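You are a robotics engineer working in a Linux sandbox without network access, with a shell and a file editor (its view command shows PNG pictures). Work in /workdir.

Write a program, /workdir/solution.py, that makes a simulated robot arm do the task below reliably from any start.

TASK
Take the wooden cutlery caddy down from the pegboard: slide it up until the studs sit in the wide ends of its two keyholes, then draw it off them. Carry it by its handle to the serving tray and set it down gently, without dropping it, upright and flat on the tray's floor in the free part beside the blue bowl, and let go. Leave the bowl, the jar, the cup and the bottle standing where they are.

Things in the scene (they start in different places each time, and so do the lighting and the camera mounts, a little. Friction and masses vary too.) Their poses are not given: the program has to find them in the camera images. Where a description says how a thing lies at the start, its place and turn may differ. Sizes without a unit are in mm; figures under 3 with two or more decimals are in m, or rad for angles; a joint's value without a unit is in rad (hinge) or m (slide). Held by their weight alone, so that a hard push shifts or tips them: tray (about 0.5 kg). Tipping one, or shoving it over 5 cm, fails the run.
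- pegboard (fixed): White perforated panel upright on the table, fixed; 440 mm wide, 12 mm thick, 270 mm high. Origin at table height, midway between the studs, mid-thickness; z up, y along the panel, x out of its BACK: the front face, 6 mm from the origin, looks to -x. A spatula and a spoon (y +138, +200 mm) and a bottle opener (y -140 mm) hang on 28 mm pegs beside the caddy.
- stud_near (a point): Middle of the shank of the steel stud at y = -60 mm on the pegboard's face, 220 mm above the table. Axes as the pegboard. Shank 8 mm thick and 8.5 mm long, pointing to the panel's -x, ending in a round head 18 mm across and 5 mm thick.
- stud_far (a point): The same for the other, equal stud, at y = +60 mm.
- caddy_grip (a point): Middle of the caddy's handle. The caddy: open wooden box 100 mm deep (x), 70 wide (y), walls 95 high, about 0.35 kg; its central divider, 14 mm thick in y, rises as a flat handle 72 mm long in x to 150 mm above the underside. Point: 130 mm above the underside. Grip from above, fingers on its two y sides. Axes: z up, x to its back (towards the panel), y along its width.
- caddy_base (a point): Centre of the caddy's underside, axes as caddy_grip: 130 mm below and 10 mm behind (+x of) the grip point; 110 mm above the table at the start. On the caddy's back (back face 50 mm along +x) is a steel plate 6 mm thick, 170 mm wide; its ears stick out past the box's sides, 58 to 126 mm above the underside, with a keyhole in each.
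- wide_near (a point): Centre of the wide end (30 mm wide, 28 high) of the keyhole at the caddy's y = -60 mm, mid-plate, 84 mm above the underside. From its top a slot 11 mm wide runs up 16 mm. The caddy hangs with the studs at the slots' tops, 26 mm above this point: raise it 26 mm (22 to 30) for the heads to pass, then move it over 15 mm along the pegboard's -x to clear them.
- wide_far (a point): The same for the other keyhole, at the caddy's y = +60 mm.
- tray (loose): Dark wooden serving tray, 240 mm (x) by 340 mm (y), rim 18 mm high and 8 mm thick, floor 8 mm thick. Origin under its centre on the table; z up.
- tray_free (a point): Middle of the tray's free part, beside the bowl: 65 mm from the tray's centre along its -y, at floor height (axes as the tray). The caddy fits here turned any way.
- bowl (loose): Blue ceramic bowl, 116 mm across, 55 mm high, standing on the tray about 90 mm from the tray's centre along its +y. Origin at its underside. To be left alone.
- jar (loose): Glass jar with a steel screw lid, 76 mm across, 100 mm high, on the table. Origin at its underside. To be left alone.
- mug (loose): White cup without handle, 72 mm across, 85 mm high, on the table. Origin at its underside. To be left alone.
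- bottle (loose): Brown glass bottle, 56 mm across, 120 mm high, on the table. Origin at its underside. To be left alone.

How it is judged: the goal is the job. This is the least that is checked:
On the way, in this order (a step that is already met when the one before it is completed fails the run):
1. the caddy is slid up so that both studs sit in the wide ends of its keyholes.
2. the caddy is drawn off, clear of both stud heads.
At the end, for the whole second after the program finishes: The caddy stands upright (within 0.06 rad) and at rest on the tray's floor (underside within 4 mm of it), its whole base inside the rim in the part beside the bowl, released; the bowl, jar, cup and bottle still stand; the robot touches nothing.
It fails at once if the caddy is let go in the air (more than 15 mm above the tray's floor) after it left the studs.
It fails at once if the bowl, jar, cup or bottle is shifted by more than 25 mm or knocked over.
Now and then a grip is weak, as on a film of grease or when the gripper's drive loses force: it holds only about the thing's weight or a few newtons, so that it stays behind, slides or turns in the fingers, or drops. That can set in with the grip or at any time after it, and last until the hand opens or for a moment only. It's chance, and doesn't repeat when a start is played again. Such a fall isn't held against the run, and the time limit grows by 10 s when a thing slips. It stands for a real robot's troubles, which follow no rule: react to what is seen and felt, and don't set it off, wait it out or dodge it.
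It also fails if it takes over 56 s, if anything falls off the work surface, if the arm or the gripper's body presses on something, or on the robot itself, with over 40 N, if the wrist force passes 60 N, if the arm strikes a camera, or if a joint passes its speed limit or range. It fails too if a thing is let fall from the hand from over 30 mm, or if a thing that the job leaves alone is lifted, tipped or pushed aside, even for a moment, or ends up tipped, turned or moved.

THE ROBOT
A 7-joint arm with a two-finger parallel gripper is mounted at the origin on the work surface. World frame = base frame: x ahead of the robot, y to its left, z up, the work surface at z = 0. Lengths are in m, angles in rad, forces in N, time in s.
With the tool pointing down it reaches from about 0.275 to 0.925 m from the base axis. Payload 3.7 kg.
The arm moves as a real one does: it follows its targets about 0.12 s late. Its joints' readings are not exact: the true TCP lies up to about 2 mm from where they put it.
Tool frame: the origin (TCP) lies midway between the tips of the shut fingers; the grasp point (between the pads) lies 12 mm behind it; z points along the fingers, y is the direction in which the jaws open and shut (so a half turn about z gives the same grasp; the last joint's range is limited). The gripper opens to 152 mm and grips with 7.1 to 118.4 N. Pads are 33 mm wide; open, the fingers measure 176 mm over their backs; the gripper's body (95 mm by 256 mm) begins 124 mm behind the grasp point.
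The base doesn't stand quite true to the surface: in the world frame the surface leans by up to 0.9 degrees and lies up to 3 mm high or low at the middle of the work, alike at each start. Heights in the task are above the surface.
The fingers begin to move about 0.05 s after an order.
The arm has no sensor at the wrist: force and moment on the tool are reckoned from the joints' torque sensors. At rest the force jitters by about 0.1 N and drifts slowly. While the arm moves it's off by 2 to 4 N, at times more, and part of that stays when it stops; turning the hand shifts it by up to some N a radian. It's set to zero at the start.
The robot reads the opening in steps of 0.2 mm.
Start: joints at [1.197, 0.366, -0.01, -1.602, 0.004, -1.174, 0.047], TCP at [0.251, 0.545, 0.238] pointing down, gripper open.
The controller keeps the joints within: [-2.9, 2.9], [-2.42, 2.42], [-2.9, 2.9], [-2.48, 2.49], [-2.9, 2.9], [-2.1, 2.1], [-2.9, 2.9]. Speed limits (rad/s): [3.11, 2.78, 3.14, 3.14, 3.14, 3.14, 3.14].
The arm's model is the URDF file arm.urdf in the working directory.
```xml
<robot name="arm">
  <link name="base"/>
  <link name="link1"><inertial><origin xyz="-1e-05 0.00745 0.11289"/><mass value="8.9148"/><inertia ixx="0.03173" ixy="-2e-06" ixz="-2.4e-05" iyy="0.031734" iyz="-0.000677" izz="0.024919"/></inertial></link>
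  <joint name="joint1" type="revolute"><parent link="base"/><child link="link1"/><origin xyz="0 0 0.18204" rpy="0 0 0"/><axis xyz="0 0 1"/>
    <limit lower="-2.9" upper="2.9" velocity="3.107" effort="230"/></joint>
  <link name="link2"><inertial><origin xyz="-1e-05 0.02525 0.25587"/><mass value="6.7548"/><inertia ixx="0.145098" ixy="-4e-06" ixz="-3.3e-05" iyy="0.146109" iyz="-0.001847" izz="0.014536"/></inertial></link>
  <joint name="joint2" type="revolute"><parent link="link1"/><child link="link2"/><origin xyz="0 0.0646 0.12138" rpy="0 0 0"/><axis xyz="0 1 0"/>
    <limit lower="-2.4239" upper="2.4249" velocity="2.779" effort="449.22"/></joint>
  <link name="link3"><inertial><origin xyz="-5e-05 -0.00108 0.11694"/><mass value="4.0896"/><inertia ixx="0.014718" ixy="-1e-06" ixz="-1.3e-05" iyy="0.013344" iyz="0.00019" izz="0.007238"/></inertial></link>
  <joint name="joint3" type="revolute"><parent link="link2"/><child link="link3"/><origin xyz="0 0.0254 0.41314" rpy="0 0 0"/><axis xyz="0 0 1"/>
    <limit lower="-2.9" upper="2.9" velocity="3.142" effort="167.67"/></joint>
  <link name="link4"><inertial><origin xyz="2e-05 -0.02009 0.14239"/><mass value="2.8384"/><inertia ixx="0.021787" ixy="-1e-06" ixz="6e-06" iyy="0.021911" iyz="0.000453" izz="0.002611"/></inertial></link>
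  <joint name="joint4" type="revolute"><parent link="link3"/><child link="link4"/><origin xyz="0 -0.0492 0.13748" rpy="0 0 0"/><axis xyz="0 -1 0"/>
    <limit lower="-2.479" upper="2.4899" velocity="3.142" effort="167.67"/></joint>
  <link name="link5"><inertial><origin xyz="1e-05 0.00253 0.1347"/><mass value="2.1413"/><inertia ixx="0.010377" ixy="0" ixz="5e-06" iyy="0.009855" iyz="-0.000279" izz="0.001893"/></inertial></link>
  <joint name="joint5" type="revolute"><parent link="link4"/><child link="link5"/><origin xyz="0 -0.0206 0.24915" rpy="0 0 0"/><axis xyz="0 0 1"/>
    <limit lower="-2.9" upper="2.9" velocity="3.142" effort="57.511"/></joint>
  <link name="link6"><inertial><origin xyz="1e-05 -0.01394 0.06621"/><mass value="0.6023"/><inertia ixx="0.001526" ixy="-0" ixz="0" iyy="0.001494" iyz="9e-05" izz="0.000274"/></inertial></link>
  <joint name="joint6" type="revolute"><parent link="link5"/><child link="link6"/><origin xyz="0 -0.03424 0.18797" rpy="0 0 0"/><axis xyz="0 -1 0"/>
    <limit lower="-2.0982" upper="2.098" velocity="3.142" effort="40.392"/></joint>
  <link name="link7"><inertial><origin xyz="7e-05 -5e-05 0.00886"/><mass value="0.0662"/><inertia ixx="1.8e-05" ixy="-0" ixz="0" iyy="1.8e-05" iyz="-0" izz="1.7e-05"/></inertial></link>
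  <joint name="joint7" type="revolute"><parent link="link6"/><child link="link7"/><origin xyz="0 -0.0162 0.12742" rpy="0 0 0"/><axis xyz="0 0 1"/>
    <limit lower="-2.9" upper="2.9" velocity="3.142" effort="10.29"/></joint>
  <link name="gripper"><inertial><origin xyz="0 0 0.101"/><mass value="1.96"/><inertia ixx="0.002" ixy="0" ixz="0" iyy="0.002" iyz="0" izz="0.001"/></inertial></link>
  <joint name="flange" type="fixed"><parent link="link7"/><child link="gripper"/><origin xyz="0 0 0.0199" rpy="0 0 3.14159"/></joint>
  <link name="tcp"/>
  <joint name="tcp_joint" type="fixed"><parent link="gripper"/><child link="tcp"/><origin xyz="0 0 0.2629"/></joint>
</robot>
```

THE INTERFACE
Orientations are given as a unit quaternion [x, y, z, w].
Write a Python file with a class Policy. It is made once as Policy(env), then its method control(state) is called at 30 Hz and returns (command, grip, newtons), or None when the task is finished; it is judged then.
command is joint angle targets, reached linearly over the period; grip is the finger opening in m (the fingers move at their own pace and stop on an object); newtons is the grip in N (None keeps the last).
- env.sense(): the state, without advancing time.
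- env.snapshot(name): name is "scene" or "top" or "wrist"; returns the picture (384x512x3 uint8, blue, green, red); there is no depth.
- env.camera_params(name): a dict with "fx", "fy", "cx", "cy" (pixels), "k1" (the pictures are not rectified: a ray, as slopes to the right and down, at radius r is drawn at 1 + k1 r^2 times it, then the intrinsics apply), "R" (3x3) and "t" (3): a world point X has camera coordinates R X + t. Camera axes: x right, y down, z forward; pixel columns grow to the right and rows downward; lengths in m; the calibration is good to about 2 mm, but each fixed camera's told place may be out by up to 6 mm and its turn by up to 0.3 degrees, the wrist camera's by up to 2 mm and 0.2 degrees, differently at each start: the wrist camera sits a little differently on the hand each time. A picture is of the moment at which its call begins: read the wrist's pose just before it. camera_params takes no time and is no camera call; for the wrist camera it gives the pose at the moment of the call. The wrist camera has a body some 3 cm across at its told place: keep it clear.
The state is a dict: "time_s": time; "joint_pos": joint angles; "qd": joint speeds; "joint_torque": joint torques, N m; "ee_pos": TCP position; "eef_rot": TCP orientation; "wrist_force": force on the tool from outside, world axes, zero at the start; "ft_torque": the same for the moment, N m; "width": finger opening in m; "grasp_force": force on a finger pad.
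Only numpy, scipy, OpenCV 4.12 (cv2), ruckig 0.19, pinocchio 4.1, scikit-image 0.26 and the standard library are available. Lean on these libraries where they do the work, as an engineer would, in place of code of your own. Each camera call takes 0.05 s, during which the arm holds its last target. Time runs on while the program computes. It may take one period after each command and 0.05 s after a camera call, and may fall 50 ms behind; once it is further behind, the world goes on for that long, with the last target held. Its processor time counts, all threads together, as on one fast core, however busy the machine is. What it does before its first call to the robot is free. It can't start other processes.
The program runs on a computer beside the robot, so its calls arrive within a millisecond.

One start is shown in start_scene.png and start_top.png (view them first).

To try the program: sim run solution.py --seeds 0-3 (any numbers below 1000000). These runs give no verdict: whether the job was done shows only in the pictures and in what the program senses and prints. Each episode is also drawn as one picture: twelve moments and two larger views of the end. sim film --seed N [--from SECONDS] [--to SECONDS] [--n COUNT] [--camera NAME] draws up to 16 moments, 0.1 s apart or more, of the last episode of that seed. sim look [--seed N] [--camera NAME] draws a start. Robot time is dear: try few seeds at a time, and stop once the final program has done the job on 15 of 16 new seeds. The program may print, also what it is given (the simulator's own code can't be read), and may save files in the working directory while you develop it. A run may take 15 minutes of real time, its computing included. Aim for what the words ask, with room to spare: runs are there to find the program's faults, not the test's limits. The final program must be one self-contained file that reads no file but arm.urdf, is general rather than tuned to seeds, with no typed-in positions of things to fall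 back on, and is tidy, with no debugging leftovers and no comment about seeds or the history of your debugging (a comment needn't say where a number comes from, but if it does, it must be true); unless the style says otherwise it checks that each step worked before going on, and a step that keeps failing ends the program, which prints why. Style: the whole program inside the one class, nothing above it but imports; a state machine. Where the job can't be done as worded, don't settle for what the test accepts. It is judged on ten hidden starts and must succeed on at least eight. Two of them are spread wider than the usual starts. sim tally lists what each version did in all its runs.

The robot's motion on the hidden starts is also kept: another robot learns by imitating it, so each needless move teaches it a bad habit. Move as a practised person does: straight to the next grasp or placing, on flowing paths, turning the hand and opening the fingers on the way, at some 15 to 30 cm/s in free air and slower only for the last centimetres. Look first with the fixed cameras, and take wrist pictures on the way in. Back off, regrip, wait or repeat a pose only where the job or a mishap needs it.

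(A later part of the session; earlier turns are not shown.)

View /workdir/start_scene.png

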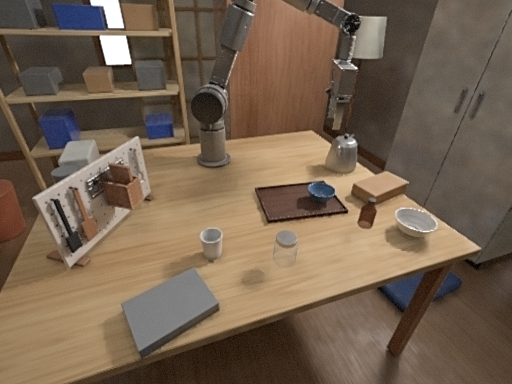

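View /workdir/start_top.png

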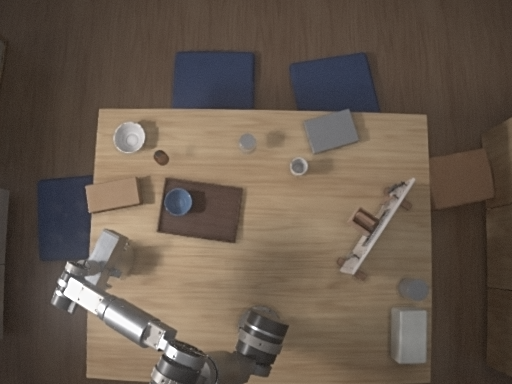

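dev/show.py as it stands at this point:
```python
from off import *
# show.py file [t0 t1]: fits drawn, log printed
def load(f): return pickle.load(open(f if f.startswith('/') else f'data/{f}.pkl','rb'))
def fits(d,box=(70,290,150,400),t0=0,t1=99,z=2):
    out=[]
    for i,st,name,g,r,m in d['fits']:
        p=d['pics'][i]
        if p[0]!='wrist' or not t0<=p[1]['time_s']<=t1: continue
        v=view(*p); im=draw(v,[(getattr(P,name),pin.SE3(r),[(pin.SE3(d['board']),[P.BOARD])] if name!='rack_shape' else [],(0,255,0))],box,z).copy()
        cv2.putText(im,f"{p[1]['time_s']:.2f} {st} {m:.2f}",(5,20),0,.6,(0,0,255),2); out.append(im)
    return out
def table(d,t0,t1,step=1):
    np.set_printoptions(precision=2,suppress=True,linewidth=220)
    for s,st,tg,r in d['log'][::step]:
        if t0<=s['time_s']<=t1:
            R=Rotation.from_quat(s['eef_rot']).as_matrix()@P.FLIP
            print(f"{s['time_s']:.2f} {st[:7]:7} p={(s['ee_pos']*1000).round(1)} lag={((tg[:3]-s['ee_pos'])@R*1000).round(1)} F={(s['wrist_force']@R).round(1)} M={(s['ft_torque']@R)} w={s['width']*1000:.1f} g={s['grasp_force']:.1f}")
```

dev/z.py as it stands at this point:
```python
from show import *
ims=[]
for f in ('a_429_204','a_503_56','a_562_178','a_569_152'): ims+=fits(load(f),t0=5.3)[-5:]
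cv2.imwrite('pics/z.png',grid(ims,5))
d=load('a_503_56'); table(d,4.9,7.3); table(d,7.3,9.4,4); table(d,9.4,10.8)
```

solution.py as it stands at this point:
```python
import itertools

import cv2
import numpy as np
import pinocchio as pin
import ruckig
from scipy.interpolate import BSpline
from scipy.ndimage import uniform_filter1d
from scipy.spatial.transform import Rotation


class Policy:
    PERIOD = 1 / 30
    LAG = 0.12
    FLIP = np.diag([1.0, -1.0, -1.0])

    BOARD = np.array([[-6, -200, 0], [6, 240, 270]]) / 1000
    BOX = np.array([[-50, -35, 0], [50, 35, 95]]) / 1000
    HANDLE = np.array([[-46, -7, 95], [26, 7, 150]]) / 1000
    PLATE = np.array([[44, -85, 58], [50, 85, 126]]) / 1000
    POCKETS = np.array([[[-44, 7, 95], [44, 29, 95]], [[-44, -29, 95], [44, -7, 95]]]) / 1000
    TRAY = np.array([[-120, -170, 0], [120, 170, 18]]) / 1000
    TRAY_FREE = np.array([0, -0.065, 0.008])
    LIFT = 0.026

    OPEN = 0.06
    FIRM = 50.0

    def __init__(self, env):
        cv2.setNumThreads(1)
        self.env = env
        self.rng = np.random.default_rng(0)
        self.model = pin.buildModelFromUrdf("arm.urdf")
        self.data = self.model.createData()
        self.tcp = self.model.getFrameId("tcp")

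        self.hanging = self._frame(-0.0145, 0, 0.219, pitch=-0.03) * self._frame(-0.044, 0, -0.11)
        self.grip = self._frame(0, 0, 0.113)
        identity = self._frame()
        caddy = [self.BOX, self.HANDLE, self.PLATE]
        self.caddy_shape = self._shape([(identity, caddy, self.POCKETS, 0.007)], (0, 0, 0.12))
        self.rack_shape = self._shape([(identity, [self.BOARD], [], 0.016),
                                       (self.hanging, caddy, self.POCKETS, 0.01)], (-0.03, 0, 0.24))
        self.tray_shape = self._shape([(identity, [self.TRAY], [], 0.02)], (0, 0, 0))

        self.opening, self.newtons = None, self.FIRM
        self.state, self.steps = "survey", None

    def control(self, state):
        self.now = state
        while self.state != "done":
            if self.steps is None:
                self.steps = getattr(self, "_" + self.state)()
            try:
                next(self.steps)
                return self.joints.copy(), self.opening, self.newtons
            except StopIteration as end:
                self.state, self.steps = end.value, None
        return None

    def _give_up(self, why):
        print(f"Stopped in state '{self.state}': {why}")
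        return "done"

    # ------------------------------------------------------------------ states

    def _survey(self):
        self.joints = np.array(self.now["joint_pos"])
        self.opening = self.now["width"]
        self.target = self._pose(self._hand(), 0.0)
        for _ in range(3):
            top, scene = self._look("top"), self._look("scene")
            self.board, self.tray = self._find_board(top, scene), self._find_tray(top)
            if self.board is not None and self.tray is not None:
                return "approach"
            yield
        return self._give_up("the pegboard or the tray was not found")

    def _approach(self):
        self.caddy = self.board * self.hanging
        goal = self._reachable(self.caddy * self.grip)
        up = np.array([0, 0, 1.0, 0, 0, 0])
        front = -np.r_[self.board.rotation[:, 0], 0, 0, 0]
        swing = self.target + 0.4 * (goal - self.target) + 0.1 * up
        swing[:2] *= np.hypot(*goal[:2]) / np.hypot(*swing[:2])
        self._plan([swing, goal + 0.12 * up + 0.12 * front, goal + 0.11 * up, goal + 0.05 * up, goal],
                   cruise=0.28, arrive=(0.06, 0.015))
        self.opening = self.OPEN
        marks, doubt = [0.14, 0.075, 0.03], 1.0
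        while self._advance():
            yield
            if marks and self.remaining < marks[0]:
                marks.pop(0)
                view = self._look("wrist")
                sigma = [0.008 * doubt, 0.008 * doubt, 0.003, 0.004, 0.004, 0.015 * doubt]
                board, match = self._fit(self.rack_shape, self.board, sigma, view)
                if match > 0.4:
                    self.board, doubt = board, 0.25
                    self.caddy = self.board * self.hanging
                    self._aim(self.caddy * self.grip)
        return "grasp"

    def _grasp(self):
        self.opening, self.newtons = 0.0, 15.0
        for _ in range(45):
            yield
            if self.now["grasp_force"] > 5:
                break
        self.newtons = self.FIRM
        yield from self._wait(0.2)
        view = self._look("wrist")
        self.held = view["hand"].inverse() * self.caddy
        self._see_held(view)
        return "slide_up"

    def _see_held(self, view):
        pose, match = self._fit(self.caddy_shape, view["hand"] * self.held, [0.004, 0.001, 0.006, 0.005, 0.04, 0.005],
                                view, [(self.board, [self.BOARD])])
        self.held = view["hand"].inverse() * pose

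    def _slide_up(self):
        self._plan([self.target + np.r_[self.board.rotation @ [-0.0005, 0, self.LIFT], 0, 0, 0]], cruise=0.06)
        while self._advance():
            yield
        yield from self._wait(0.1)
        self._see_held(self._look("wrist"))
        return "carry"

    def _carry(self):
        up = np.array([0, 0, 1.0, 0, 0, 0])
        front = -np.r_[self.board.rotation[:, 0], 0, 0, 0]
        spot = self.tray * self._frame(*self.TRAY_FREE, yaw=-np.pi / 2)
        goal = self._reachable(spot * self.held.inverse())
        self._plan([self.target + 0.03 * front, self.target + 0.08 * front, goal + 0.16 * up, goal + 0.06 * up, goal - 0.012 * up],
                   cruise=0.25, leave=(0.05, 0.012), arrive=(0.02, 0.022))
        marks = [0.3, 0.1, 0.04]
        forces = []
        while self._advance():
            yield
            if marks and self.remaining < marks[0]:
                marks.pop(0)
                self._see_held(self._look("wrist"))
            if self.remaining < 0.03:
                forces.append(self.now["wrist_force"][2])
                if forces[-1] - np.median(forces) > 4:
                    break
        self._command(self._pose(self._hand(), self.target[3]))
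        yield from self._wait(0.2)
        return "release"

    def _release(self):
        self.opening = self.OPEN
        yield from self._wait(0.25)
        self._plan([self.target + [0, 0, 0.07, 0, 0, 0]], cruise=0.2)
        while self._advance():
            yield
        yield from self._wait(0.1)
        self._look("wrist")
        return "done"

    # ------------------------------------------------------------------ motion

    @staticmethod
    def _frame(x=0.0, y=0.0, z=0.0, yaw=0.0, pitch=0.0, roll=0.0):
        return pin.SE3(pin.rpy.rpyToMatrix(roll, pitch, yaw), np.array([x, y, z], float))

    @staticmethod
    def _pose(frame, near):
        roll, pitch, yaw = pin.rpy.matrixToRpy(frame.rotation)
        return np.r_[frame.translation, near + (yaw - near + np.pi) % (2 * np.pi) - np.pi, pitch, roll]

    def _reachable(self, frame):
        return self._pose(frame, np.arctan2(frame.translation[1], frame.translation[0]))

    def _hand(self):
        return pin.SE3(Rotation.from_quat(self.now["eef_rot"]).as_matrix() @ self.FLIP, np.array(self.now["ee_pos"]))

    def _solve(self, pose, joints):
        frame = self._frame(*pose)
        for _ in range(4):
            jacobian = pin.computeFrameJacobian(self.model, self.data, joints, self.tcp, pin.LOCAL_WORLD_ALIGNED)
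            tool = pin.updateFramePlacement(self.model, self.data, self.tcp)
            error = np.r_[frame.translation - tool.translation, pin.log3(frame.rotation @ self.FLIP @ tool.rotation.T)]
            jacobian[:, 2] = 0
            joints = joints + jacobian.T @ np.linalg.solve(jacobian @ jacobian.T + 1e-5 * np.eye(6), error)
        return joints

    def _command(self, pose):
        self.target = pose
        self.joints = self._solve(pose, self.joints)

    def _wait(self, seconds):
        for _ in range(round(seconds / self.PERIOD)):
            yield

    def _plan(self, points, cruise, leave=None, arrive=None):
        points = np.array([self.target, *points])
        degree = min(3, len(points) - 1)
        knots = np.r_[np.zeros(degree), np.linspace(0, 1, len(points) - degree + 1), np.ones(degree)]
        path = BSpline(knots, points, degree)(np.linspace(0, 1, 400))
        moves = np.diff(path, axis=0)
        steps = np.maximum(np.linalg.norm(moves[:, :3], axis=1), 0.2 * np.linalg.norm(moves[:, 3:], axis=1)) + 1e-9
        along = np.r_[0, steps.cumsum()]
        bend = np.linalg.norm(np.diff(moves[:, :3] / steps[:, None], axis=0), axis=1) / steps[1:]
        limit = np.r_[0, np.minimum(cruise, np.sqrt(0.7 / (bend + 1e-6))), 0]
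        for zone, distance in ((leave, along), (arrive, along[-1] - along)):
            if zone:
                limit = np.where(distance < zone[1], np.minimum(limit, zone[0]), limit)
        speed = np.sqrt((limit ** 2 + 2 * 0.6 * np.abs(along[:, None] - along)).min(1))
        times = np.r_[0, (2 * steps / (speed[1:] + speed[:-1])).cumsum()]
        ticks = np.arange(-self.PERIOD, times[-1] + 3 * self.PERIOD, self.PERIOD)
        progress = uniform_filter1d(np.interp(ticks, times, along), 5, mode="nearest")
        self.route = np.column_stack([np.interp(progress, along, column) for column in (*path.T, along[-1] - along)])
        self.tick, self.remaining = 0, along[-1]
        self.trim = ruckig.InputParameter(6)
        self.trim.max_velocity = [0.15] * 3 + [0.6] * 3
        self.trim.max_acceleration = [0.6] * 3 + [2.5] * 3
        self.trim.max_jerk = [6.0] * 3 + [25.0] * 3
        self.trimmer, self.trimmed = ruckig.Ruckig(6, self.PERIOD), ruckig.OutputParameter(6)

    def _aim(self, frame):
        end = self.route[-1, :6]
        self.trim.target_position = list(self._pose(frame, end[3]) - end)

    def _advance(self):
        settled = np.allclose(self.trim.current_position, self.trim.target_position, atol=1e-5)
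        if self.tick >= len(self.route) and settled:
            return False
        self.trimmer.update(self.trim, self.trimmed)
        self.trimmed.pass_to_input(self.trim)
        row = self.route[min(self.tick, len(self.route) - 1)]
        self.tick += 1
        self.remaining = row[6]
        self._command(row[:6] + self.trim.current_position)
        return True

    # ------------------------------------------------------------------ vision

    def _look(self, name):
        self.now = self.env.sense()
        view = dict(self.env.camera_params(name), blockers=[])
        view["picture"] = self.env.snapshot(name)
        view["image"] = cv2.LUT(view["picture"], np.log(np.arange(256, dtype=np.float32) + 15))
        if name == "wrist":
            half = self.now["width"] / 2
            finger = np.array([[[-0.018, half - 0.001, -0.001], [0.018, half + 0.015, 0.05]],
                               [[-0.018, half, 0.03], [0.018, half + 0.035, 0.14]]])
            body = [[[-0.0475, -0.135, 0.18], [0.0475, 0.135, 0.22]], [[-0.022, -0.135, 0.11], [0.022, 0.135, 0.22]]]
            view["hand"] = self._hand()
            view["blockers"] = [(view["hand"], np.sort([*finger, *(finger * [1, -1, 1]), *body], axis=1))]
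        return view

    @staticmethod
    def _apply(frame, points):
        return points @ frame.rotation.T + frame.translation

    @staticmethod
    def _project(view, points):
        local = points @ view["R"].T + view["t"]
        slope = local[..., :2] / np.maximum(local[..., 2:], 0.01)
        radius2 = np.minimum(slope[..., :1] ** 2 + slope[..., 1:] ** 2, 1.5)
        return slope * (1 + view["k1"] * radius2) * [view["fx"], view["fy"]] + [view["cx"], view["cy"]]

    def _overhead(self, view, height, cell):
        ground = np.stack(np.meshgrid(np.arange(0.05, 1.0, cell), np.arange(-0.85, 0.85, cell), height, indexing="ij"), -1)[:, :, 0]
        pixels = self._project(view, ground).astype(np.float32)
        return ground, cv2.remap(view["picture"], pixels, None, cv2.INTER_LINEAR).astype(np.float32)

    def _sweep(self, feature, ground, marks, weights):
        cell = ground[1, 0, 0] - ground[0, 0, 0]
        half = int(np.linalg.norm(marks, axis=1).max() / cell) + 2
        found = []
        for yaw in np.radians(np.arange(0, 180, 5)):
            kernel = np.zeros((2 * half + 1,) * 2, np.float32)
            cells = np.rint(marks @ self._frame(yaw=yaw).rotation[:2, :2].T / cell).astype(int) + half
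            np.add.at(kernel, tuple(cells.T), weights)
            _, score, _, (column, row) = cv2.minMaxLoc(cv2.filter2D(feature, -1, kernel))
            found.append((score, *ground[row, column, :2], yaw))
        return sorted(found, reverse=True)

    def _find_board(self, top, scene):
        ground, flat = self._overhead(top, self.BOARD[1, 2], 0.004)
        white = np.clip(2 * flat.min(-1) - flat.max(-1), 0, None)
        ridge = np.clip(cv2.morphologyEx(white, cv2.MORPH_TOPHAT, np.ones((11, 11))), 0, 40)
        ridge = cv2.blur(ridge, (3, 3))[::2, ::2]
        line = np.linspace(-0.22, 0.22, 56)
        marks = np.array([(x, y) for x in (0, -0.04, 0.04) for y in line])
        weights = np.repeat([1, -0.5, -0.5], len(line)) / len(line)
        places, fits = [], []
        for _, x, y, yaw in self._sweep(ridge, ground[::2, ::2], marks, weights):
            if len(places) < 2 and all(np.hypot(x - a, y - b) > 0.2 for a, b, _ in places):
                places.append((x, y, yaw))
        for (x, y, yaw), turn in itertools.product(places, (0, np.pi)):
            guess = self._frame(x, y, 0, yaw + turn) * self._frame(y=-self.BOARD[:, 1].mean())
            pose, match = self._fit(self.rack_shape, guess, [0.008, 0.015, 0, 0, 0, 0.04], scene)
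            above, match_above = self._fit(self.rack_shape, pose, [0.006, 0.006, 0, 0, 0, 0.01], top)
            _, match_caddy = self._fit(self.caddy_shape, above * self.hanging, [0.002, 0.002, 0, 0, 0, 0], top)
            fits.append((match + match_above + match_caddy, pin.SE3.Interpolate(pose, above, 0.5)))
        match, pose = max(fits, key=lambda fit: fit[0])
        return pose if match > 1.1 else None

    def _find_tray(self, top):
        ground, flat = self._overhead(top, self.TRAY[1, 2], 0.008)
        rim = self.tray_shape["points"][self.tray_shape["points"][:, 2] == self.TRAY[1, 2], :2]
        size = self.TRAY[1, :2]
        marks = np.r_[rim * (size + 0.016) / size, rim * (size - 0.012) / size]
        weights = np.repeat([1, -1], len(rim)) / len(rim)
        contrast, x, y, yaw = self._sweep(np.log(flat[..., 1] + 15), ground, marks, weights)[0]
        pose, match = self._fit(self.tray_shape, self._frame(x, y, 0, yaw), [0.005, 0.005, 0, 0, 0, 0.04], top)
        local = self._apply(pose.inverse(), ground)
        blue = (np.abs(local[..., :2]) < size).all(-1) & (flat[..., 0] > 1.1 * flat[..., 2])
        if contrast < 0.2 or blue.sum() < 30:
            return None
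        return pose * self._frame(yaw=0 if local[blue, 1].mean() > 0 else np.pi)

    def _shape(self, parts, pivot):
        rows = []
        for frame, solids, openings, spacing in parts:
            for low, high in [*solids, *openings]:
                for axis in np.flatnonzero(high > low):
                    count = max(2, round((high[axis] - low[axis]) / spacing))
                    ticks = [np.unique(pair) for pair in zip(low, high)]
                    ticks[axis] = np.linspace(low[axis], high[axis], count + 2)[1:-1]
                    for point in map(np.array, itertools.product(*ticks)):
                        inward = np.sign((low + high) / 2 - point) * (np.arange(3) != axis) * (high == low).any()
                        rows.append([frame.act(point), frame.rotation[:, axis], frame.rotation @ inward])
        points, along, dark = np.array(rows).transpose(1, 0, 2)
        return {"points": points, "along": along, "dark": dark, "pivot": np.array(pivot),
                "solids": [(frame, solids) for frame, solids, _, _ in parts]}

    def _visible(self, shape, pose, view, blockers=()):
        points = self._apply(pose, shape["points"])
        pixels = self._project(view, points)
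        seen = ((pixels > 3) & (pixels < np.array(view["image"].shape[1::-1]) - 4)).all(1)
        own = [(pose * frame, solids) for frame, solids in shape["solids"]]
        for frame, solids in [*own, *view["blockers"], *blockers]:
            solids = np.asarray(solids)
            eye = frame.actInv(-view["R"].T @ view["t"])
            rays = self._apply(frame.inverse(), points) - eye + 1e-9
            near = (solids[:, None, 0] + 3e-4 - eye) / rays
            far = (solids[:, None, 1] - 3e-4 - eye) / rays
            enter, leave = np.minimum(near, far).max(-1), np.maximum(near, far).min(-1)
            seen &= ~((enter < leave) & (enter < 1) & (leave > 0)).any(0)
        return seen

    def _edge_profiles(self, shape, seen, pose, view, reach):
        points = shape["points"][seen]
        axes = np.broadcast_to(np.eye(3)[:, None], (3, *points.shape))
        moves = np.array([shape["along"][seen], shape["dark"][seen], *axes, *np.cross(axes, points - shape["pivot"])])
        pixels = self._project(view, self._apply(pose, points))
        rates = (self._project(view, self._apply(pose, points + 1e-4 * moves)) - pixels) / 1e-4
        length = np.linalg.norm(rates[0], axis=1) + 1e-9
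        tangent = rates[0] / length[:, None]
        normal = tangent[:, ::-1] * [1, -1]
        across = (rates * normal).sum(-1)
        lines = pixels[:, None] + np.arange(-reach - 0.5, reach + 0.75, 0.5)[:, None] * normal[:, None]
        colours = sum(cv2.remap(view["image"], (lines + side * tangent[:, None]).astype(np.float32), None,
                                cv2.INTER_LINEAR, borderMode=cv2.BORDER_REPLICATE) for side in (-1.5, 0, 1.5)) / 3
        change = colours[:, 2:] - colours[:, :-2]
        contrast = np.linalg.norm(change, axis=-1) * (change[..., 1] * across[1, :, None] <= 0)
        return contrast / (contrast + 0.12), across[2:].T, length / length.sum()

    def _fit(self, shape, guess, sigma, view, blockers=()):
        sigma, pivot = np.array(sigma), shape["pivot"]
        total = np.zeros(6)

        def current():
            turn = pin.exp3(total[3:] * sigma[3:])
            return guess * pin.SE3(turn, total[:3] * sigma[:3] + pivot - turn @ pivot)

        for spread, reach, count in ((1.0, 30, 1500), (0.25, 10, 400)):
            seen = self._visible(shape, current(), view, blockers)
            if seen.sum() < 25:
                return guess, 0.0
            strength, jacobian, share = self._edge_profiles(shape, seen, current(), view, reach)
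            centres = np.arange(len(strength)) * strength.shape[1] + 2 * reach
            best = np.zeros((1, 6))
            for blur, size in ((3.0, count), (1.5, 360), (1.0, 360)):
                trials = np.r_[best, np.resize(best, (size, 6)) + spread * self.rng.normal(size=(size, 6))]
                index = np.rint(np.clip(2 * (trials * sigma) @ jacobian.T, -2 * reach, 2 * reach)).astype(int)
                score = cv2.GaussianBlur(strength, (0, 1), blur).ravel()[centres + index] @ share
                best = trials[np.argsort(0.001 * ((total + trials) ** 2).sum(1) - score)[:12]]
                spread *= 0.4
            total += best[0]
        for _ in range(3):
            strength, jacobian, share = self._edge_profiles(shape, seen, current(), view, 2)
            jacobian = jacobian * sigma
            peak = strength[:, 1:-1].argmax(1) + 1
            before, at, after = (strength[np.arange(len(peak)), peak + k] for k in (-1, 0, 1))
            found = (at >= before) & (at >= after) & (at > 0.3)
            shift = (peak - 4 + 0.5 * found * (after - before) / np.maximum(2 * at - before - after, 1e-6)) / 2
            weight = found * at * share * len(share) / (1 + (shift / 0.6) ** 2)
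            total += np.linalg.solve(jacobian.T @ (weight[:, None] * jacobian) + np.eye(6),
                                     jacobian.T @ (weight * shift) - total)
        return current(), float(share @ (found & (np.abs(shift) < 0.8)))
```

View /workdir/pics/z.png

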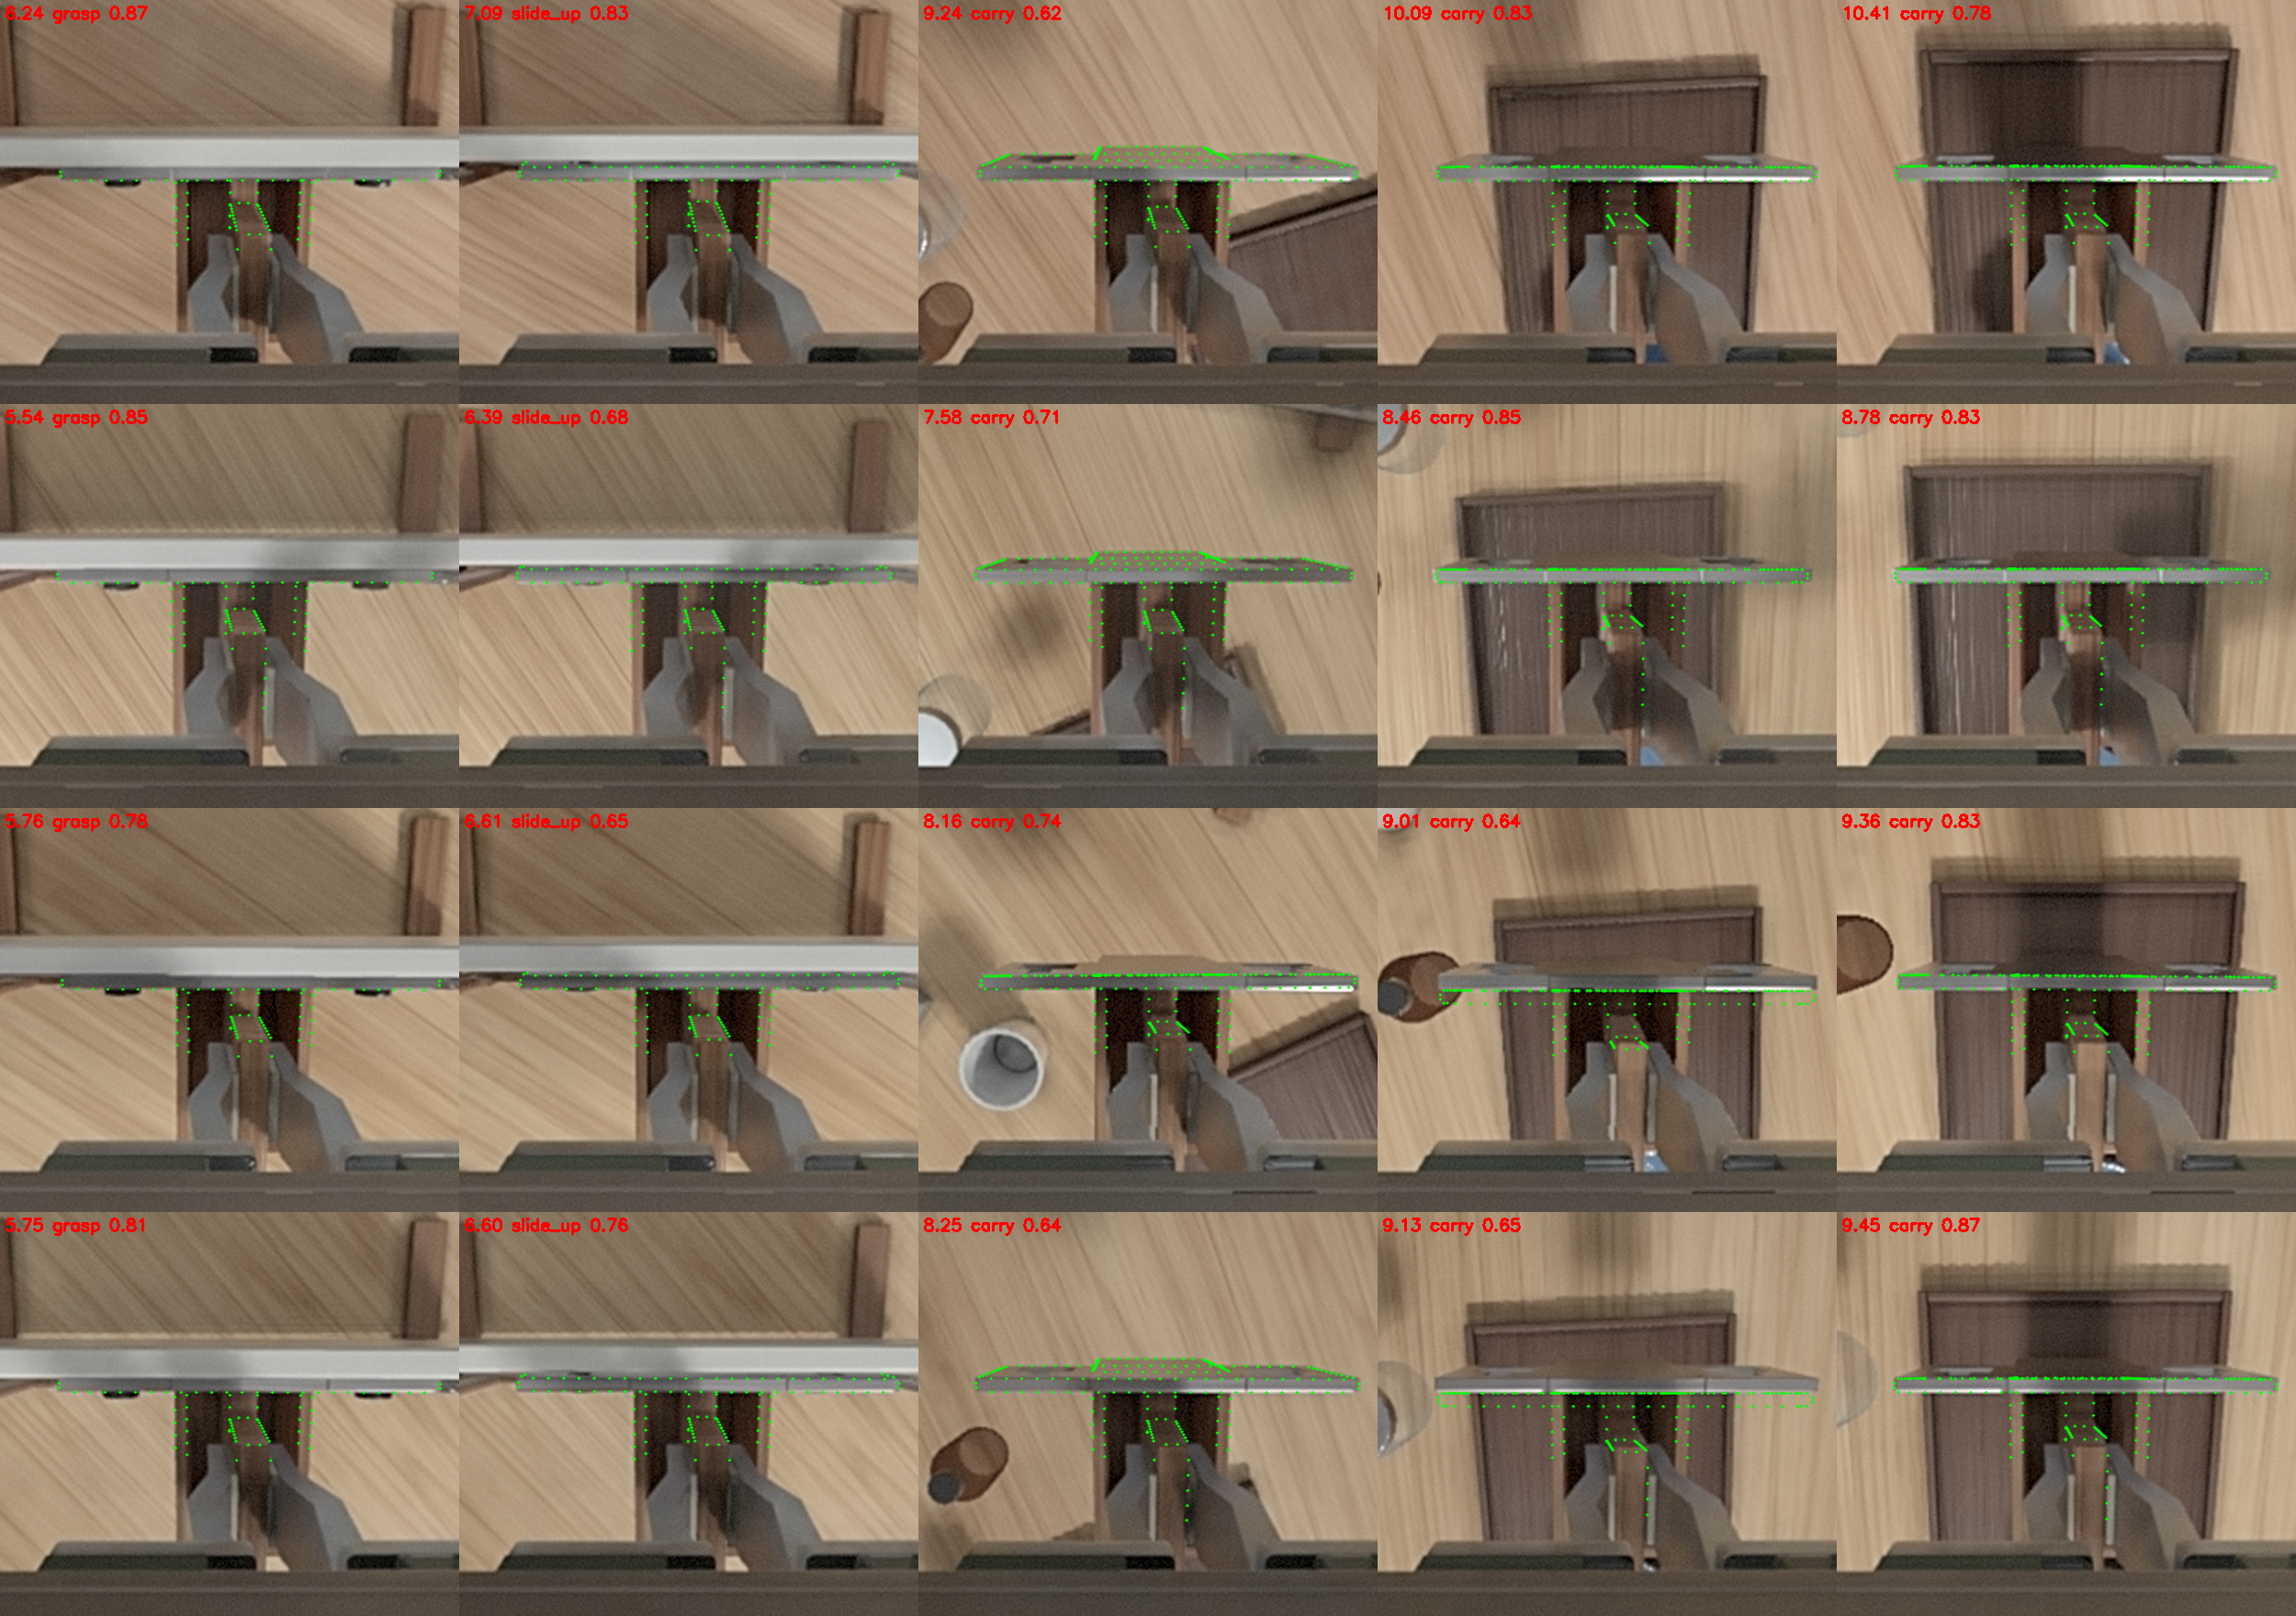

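```bash
cd /workdir; python - <<'E'
s=open('solution.py').read()
a=s.index("    def _shape(self"); b=s.index("    def _visible(")
s=s[:a]+'''    def _shape(self, parts, pivot):
        rows = []
        for frame, solids, openings, spacing in parts:
            for number, (low, high) in enumerate([*solids, *openings]):
                is_opening = number >= len(solids)
                others = [solid for index, solid in enumerate(solids) if index != (0 if is_opening else number)]
                for axis in np.flatnonzero(high > low):
                    count = max(3, round((high[axis] - low[axis]) / spacing))
                    pitch = (high[axis] - low[axis]) / count
                    ticks = [np.unique(pair) for pair in zip(low, high)]
                    ticks[axis] = low[axis] + pitch * (np.arange(count) + 0.5)
                    for point in map(np.array, itertools.product(*ticks)):
                        if not any(((a <= point) & (point <= b)).all() for a, b in others):
                            inward = np.sign((low + high) / 2 - point) * (np.arange(3) != axis) * is_opening
                            rows.append([frame.act(point), pitch * frame.rotation[:, axis], frame.rotation @ inward])
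        points, along, dark = np.array(rows).transpose(1, 0, 2)
        return {"points": points, "along": along, "dark": dark, "pivot": np.array(pivot),
                "solids": [(frame, solids) for frame, solids, _, _ in parts]}

'''+s[b:]
s=s.replace('''        return contrast / (contrast + 0.12), across[2:].T, length / length.sum()
''','''        gaps = pixels[:, None] - pixels
        crowd = (np.exp(-((gaps * normal).sum(-1) / 1.5) ** 2) * (tangent @ tangent.T) ** 4
                 * np.clip(1 - np.abs((gaps * tangent).sum(-1)) / length, 0, 1)).sum(1)
        return contrast / (contrast + 0.12), across[2:].T, length / crowd
''')
s=s.replace("strength, jacobian, share = self._edge","strength, jacobian, length = self._edge")
s=s.replace("[centres + index] @ share","[centres + index] @ length / length.sum()")
s=s.replace("at * share * len(share) /","at * length / 5 /")
s=s.replace("return current(), float(share @ (found & (np.abs(shift) < 0.8)))","""agree = found & (np.abs(shift) < 0.8)
        return current(), length @ agree / length.sum(), length @ (agree * at - 0.15)""")
s=s.replace("return guess, 0.0","return guess, 0.0, 0.0")
s=s.replace("""        for _ in range(3):
            strength, jac""","""        seen = self._visible(shape, current(), view, blockers)
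        if seen.sum() < 25:
            return guess, 0.0, 0.0
        for _ in range(3):
            strength, jac""")
open('solution.py','w').write(s)
E
cat > dev/t4.py <<'E'
from show import *
I=P._frame()
def sh(kind):
    rim=[np.array([[-120,-170,0],[120,170,18]])/1000]
    s=P._shape([(I,rim,[],.015)],(0,0,0))
    if kind>=1:
        s['dark']=-np.sign(s['points'])*(np.abs(s['along'])==0)*[1,1,0]
    if kind==2:
        o=P._shape([(I,[np.array([[-112,-162,18],[112,162,18]])/1000],[],.015)],(0,0,0))
        for k in ('points','along','dark'): s[k]=np.r_[s[k],o[k]]
    return s
ims=[]
for f in ('a_429_204','a_503_56','a_562_178','a_569_152'):
    d=load(f); B=pin.SE3(d['board']); T=pin.SE3(d['tray']); held=P.grip.inverse(); print(f,vec(T),'board z',vec(B)[2])
    L=[s for s,st,_,_ in d['log'] if st=='release'][0]
    for st in ('grasp','slide_up','carry'):
        x=[(s['wrist_force']) for s,k,_,_ in d['log'] if k==st]; print('  ',st,np.min(x,0),np.max(x,0))
    w=[p for p in d['pics'] if p[0]=='wrist'][3:]
    for j,p in enumerate(w[:5]):
        v=view(*p); bl=[(B,[P.BOARD])]
        n=P._fit(P.caddy_shape,v['hand']*held,[.001,.001,.002,.003,.008,.003],v,bl)
        if j==0: held=v['hand'].inverse()*n[0]
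        m=P._fit(P.caddy_shape,v['hand']*held,[.006,.0003,.01,.001,.08,.001],v,bl)
        print('  ',*[(vec(v['hand'].inverse()*r[0]*P.grip),round(float(r[1]),2),round(r[2])) for r in (n,m)])
        if j>=3:
            for kind in range(3):
                S=sh(kind); bl=[(n[0],[P.BOX,P.PLATE])]
                r=P._fit(S,T*P._frame(z=B.translation[2]),[.008,.008,.003,.002,.002,.02],v,bl)
                hand=pin.SE3(Rotation.from_quat(L['eef_rot']).as_matrix()@P.FLIP,L['ee_pos'])
                print('        tray',kind,vec(r[0]),round(r[1],2),'gap at touch',vec((r[0]*P._frame(*P.TRAY_FREE)).inverse()*hand*v['hand'].inverse()*n[0])[:3])
            ims.append(draw(v,[(S,r[0],bl,(0,255,0))],(60,270,150,400),2))
cv2.imwrite('pics/z.png',grid(ims,4))
E
OMP_NUM_THREADS=1 python dev/t4.py
```

View /workdir/pics/z.png

```text
a_429_204 [429.3 204.2   0.  -14.6   0.    0. ] board z -5.33527164297159
   grasp [ -9.7 -10.2   0.3] [-4.6 -1.8  6. ]
   slide_up [ -7.  -16.   -8.6] [-2.1 -7.3  1.5]
   carry [ -7.1 -14.   -6.1] [-0.3 -2.5 37.3]
   (array([-0.1,  0.1, -0.8,  0. ,  0. ,  0. ]), 0.9, 249) (array([ 0. ,  0.1, -1.8,  0. , -0.8,  0. ]), 0.9, 247)
   (array([-0.1,  0.2, -1.2, -0. , -0.1,  0. ]), 0.83, 327) (array([ 0.7,  0.2, -2.7,  0. , -3. ,  0. ]), 0.86, 335)
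   (array([-0.4,  0.2, -0.4, -0.1,  0.5,  0. ]), 0.7, 312) (array([-0.3,  0.2,  0.7, -0. ,  0.7,  0. ]), 0.7, 307)
   (array([-0.3,  0.2,  0.4, -0.1,  0.5, -0. ]), 0.77, 346) (array([-1.8,  0.2,  3. , -0. ,  6.8,  0. ]), 0.76, 299)
        tray 0 [427.8 205.7 -13.  -14.3  -0.    0. ] 0.69 gap at touch [ 1.1 10.5 11.1]
        tray 1 [424.5 205.7  -2.1 -14.2   0.    0. ] 0.9 gap at touch [ 4.1 11.3  0.2]
        tray 2 [423.7 206.4  -3.8 -14.3   0.   -0. ] 0.87 gap at touch [ 5.2 10.8  1.9]
   (array([-0.3,  0.3,  0.6, -0. ,  0.6, -0. ]), 0.71, 334) (array([-1.8,  0.1,  2.9, -0. ,  6.6,  0. ]), 0.68, 278)
        tray 0 [425.6 214.2  -5.9 -14.4  -0.    0. ] 0.96 gap at touch [5.4 2.8 4.2]
        tray 1 [425.6 214.2  -5.9 -14.4  -0.    0. ] 0.96 gap at touch [5.4 2.8 4.2]
        tray 2 [423.5 206.1  -4.8 -14.3  -0.    0. ] 0.94 gap at touch [ 5.4 11.1  3.1]
a_503_56 [503.9  56.9   0.    0.7  -0.    0. ] board z -4.941026805108377
   grasp [-20.7   6.7   0.9] [-3.2 14.7 15.9]
   slide_up [-9.1  0.2 -9.7] [-1.  14.6 14.8]
   carry [-13.4   2.8  -6.6] [-3.5 10.9 42.1]
   (array([ 0.5,  2.2, -1.9,  0. ,  0. , -0. ]), 0.89, 251) (array([ 0.6,  2.2, -2.7,  0. , -0.4, -0. ]), 0.88, 247)
   (array([ 0.5,  2.3, -2.5,  0. ,  0.1, -0. ]), 0.69, 246) (array([ 0.4,  2.2, -2.7,  0. ,  0.2, -0. ]), 0.67, 238)
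   (array([ 0. ,  2.1, -2. ,  0.1,  1.1,  0. ]), 0.83, 375) (array([ 0.1,  2.2, -1.6,  0. ,  1.3,  0. ]), 0.85, 388)
   (array([ 0.3,  2.4, -0.8, -0. ,  0.8, -0. ]), 0.77, 337) (array([-0.9,  2.2,  2.3,  0. ,  6.9, -0. ]), 0.87, 328)
        tray 0 [511.8  43.4  -5.8   1.   -0.    0. ] 0.87 gap at touch [-7.8 14.6  0.2]
        tray 1 [511.8  43.4  -5.8   1.   -0.    0. ] 0.89 gap at touch [-7.8 14.6  0.3]
        tray 2 [513.   43.   -5.1   0.8   0.    0. ] 0.67 gap at touch [-8.8 15.1 -0.4]
   (array([ 0.3,  2.4, -1.5, -0. ,  0.8, -0. ]), 0.81, 397) (array([-0.9,  2.3,  1.6,  0. ,  6.8, -0. ]), 0.81, 328)
        tray 0 [512.6  47.3  -7.3   0.8  -0.    0. ] 0.98 gap at touch [-8.5 10.7  1. ]
        tray 1 [512.6  47.3  -7.4   0.9  -0.    0. ] 0.95 gap at touch [-8.5 10.7  1.1]
        tray 2 [513.   47.4  -5.8   0.9   0.    0. ] 0.81 gap at touch [-9.  10.6 -0.5]
a_562_178 [562.9 178.2   0.  -10.    0.    0. ] board z -6.1071076523863095
   grasp [-5.3 -0.2  0.9] [-2.1  5.8  6.2]
   slide_up [-5.3 -6.2 -6.8] [3.3 1.6 5.1]
   carry [-8.9 -6.1 -5.2] [ 0.6  2.1 31.2]
   (array([-0.3, -0.1, -0.2,  0. , -0. , -0. ]), 0.89, 250) (array([-0.6, -0.2, -0.4,  0. ,  0.5, -0. ]), 0.87, 240)
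   (array([ 0. , -0.1, -0.3,  0.1,  0. , -0. ]), 0.56, 184) (array([-0.1, -0.1, -0.8,  0. , -0.8, -0. ]), 0.68, 251)
   (array([-0.8, -0.1, -0.5, -0.1,  0.5, -0. ]), 0.71, 324) (array([-0.7, -0.1, -0.9,  0. ,  0.8, -0. ]), 0.79, 379)
   (array([-1. ,  0.3,  0.7, -0.1,  0.3, -0. ]), 0.63, 275) (array([-1. ,  0.1,  0.9, -0. ,  0.6, -0. ]), 0.66, 290)
        tray 0 [553.6 191.4  -8.1 -10.1  -0.    0. ] 1.0 gap at touch [ 11.6 -12.1   3.2]
        tray 1 [548.8 165.4  -8.6 -10.1  -0.    0. ] 0.9 gap at touch [11.8 14.3  3.7]
        tray 2 [552.1 181.8  -7.1 -10.2  -0.   -0. ] 0.66 gap at touch [11.6 -2.3  2.2]
   (array([-0.8,  0.3,  0.5, -0.1,  0.4, -0.1]), 0.76, 374) (array([-2.1, -0. ,  4.7, -0. ,  6.7, -0. ]), 0.67, 266)
        tray 0 [553.9 190.   -8.3 -10.3  -0.    0. ] 1.0 gap at touch [ 11.4 -10.7   3.2]
        tray 1 [553.9 190.   -8.3 -10.3  -0.    0. ] 1.0 gap at touch [ 11.4 -10.7   3.2]
        tray 2 [552.4 182.1  -7.2 -10.3   0.    0. ] 0.91 gap at touch [11.4 -2.7  2.1]
a_569_152 [569.7 153.    0.    0.4  -0.    0. ] board z -7.997975132267618
   grasp [-6.6 -2.  -1.1] [-0.8  4.5  5.3]
   slide_up [-2.6 -8.6 -8.2] [ 3.1 -1.   1.1]
   carry [-5.1 -6.3 -6.9] [-0.5  3.  23.5]
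   (array([ 0.2,  0.6,  1. , -0.1, -0.1, -0. ]), 0.84, 233) (array([ 0.5,  0.6,  0.8, -0.1, -1. , -0. ]), 0.84, 238)
   (array([ 0.3,  0.7,  0.9, -0.1, -0.2, -0.1]), 0.78, 322) (array([ 0.7,  0.6,  0.3, -0.1, -1.5, -0. ]), 0.77, 299)
   (array([-0.1,  0.8,  2. , -0.1,  0.6, -0. ]), 0.74, 352) (array([ 0. ,  0.8,  2.4, -0.1,  0.8, -0. ]), 0.74, 341)
   (array([-0. ,  0.8,  2.5,  0. ,  0.2, -0. ]), 0.74, 343) (array([-1.8,  0.8,  5.4, -0.1,  8.8, -0. ]), 0.8, 315)
        tray 0 [567.8 173.1  -6.4   0.3   0.    0. ] 0.99 gap at touch [  2.3 -17.5   3. ]
        tray 1 [567.6 145.3  -6.3   0.5   0.    0. ] 0.92 gap at touch [ 2.4 10.2  2.9]
        tray 2 [567.8 164.3  -4.7   0.3   0.   -0. ] 0.95 gap at touch [ 2.3 -8.8  1.3]
   (array([ 0.1,  0.8,  2.9, -0. ,  0.4, -0. ]), 0.8, 423) (array([-1.3,  0.7,  6.5, -0.1,  6.7, -0. ]), 0.8, 337)
        tray 0 [567.9 171.9  -6.4   0.2   0.   -0. ] 0.99 gap at touch [  2.3 -16.1   3.4]
        tray 1 [567.6 163.6  -6.6   0.4   0.    0. ] 1.0 gap at touch [ 2.4 -7.8  3.6]
        tray 2 [567.9 163.9  -5.2   0.3   0.    0. ] 0.99 gap at touch [ 2.3 -8.   2.2]
```

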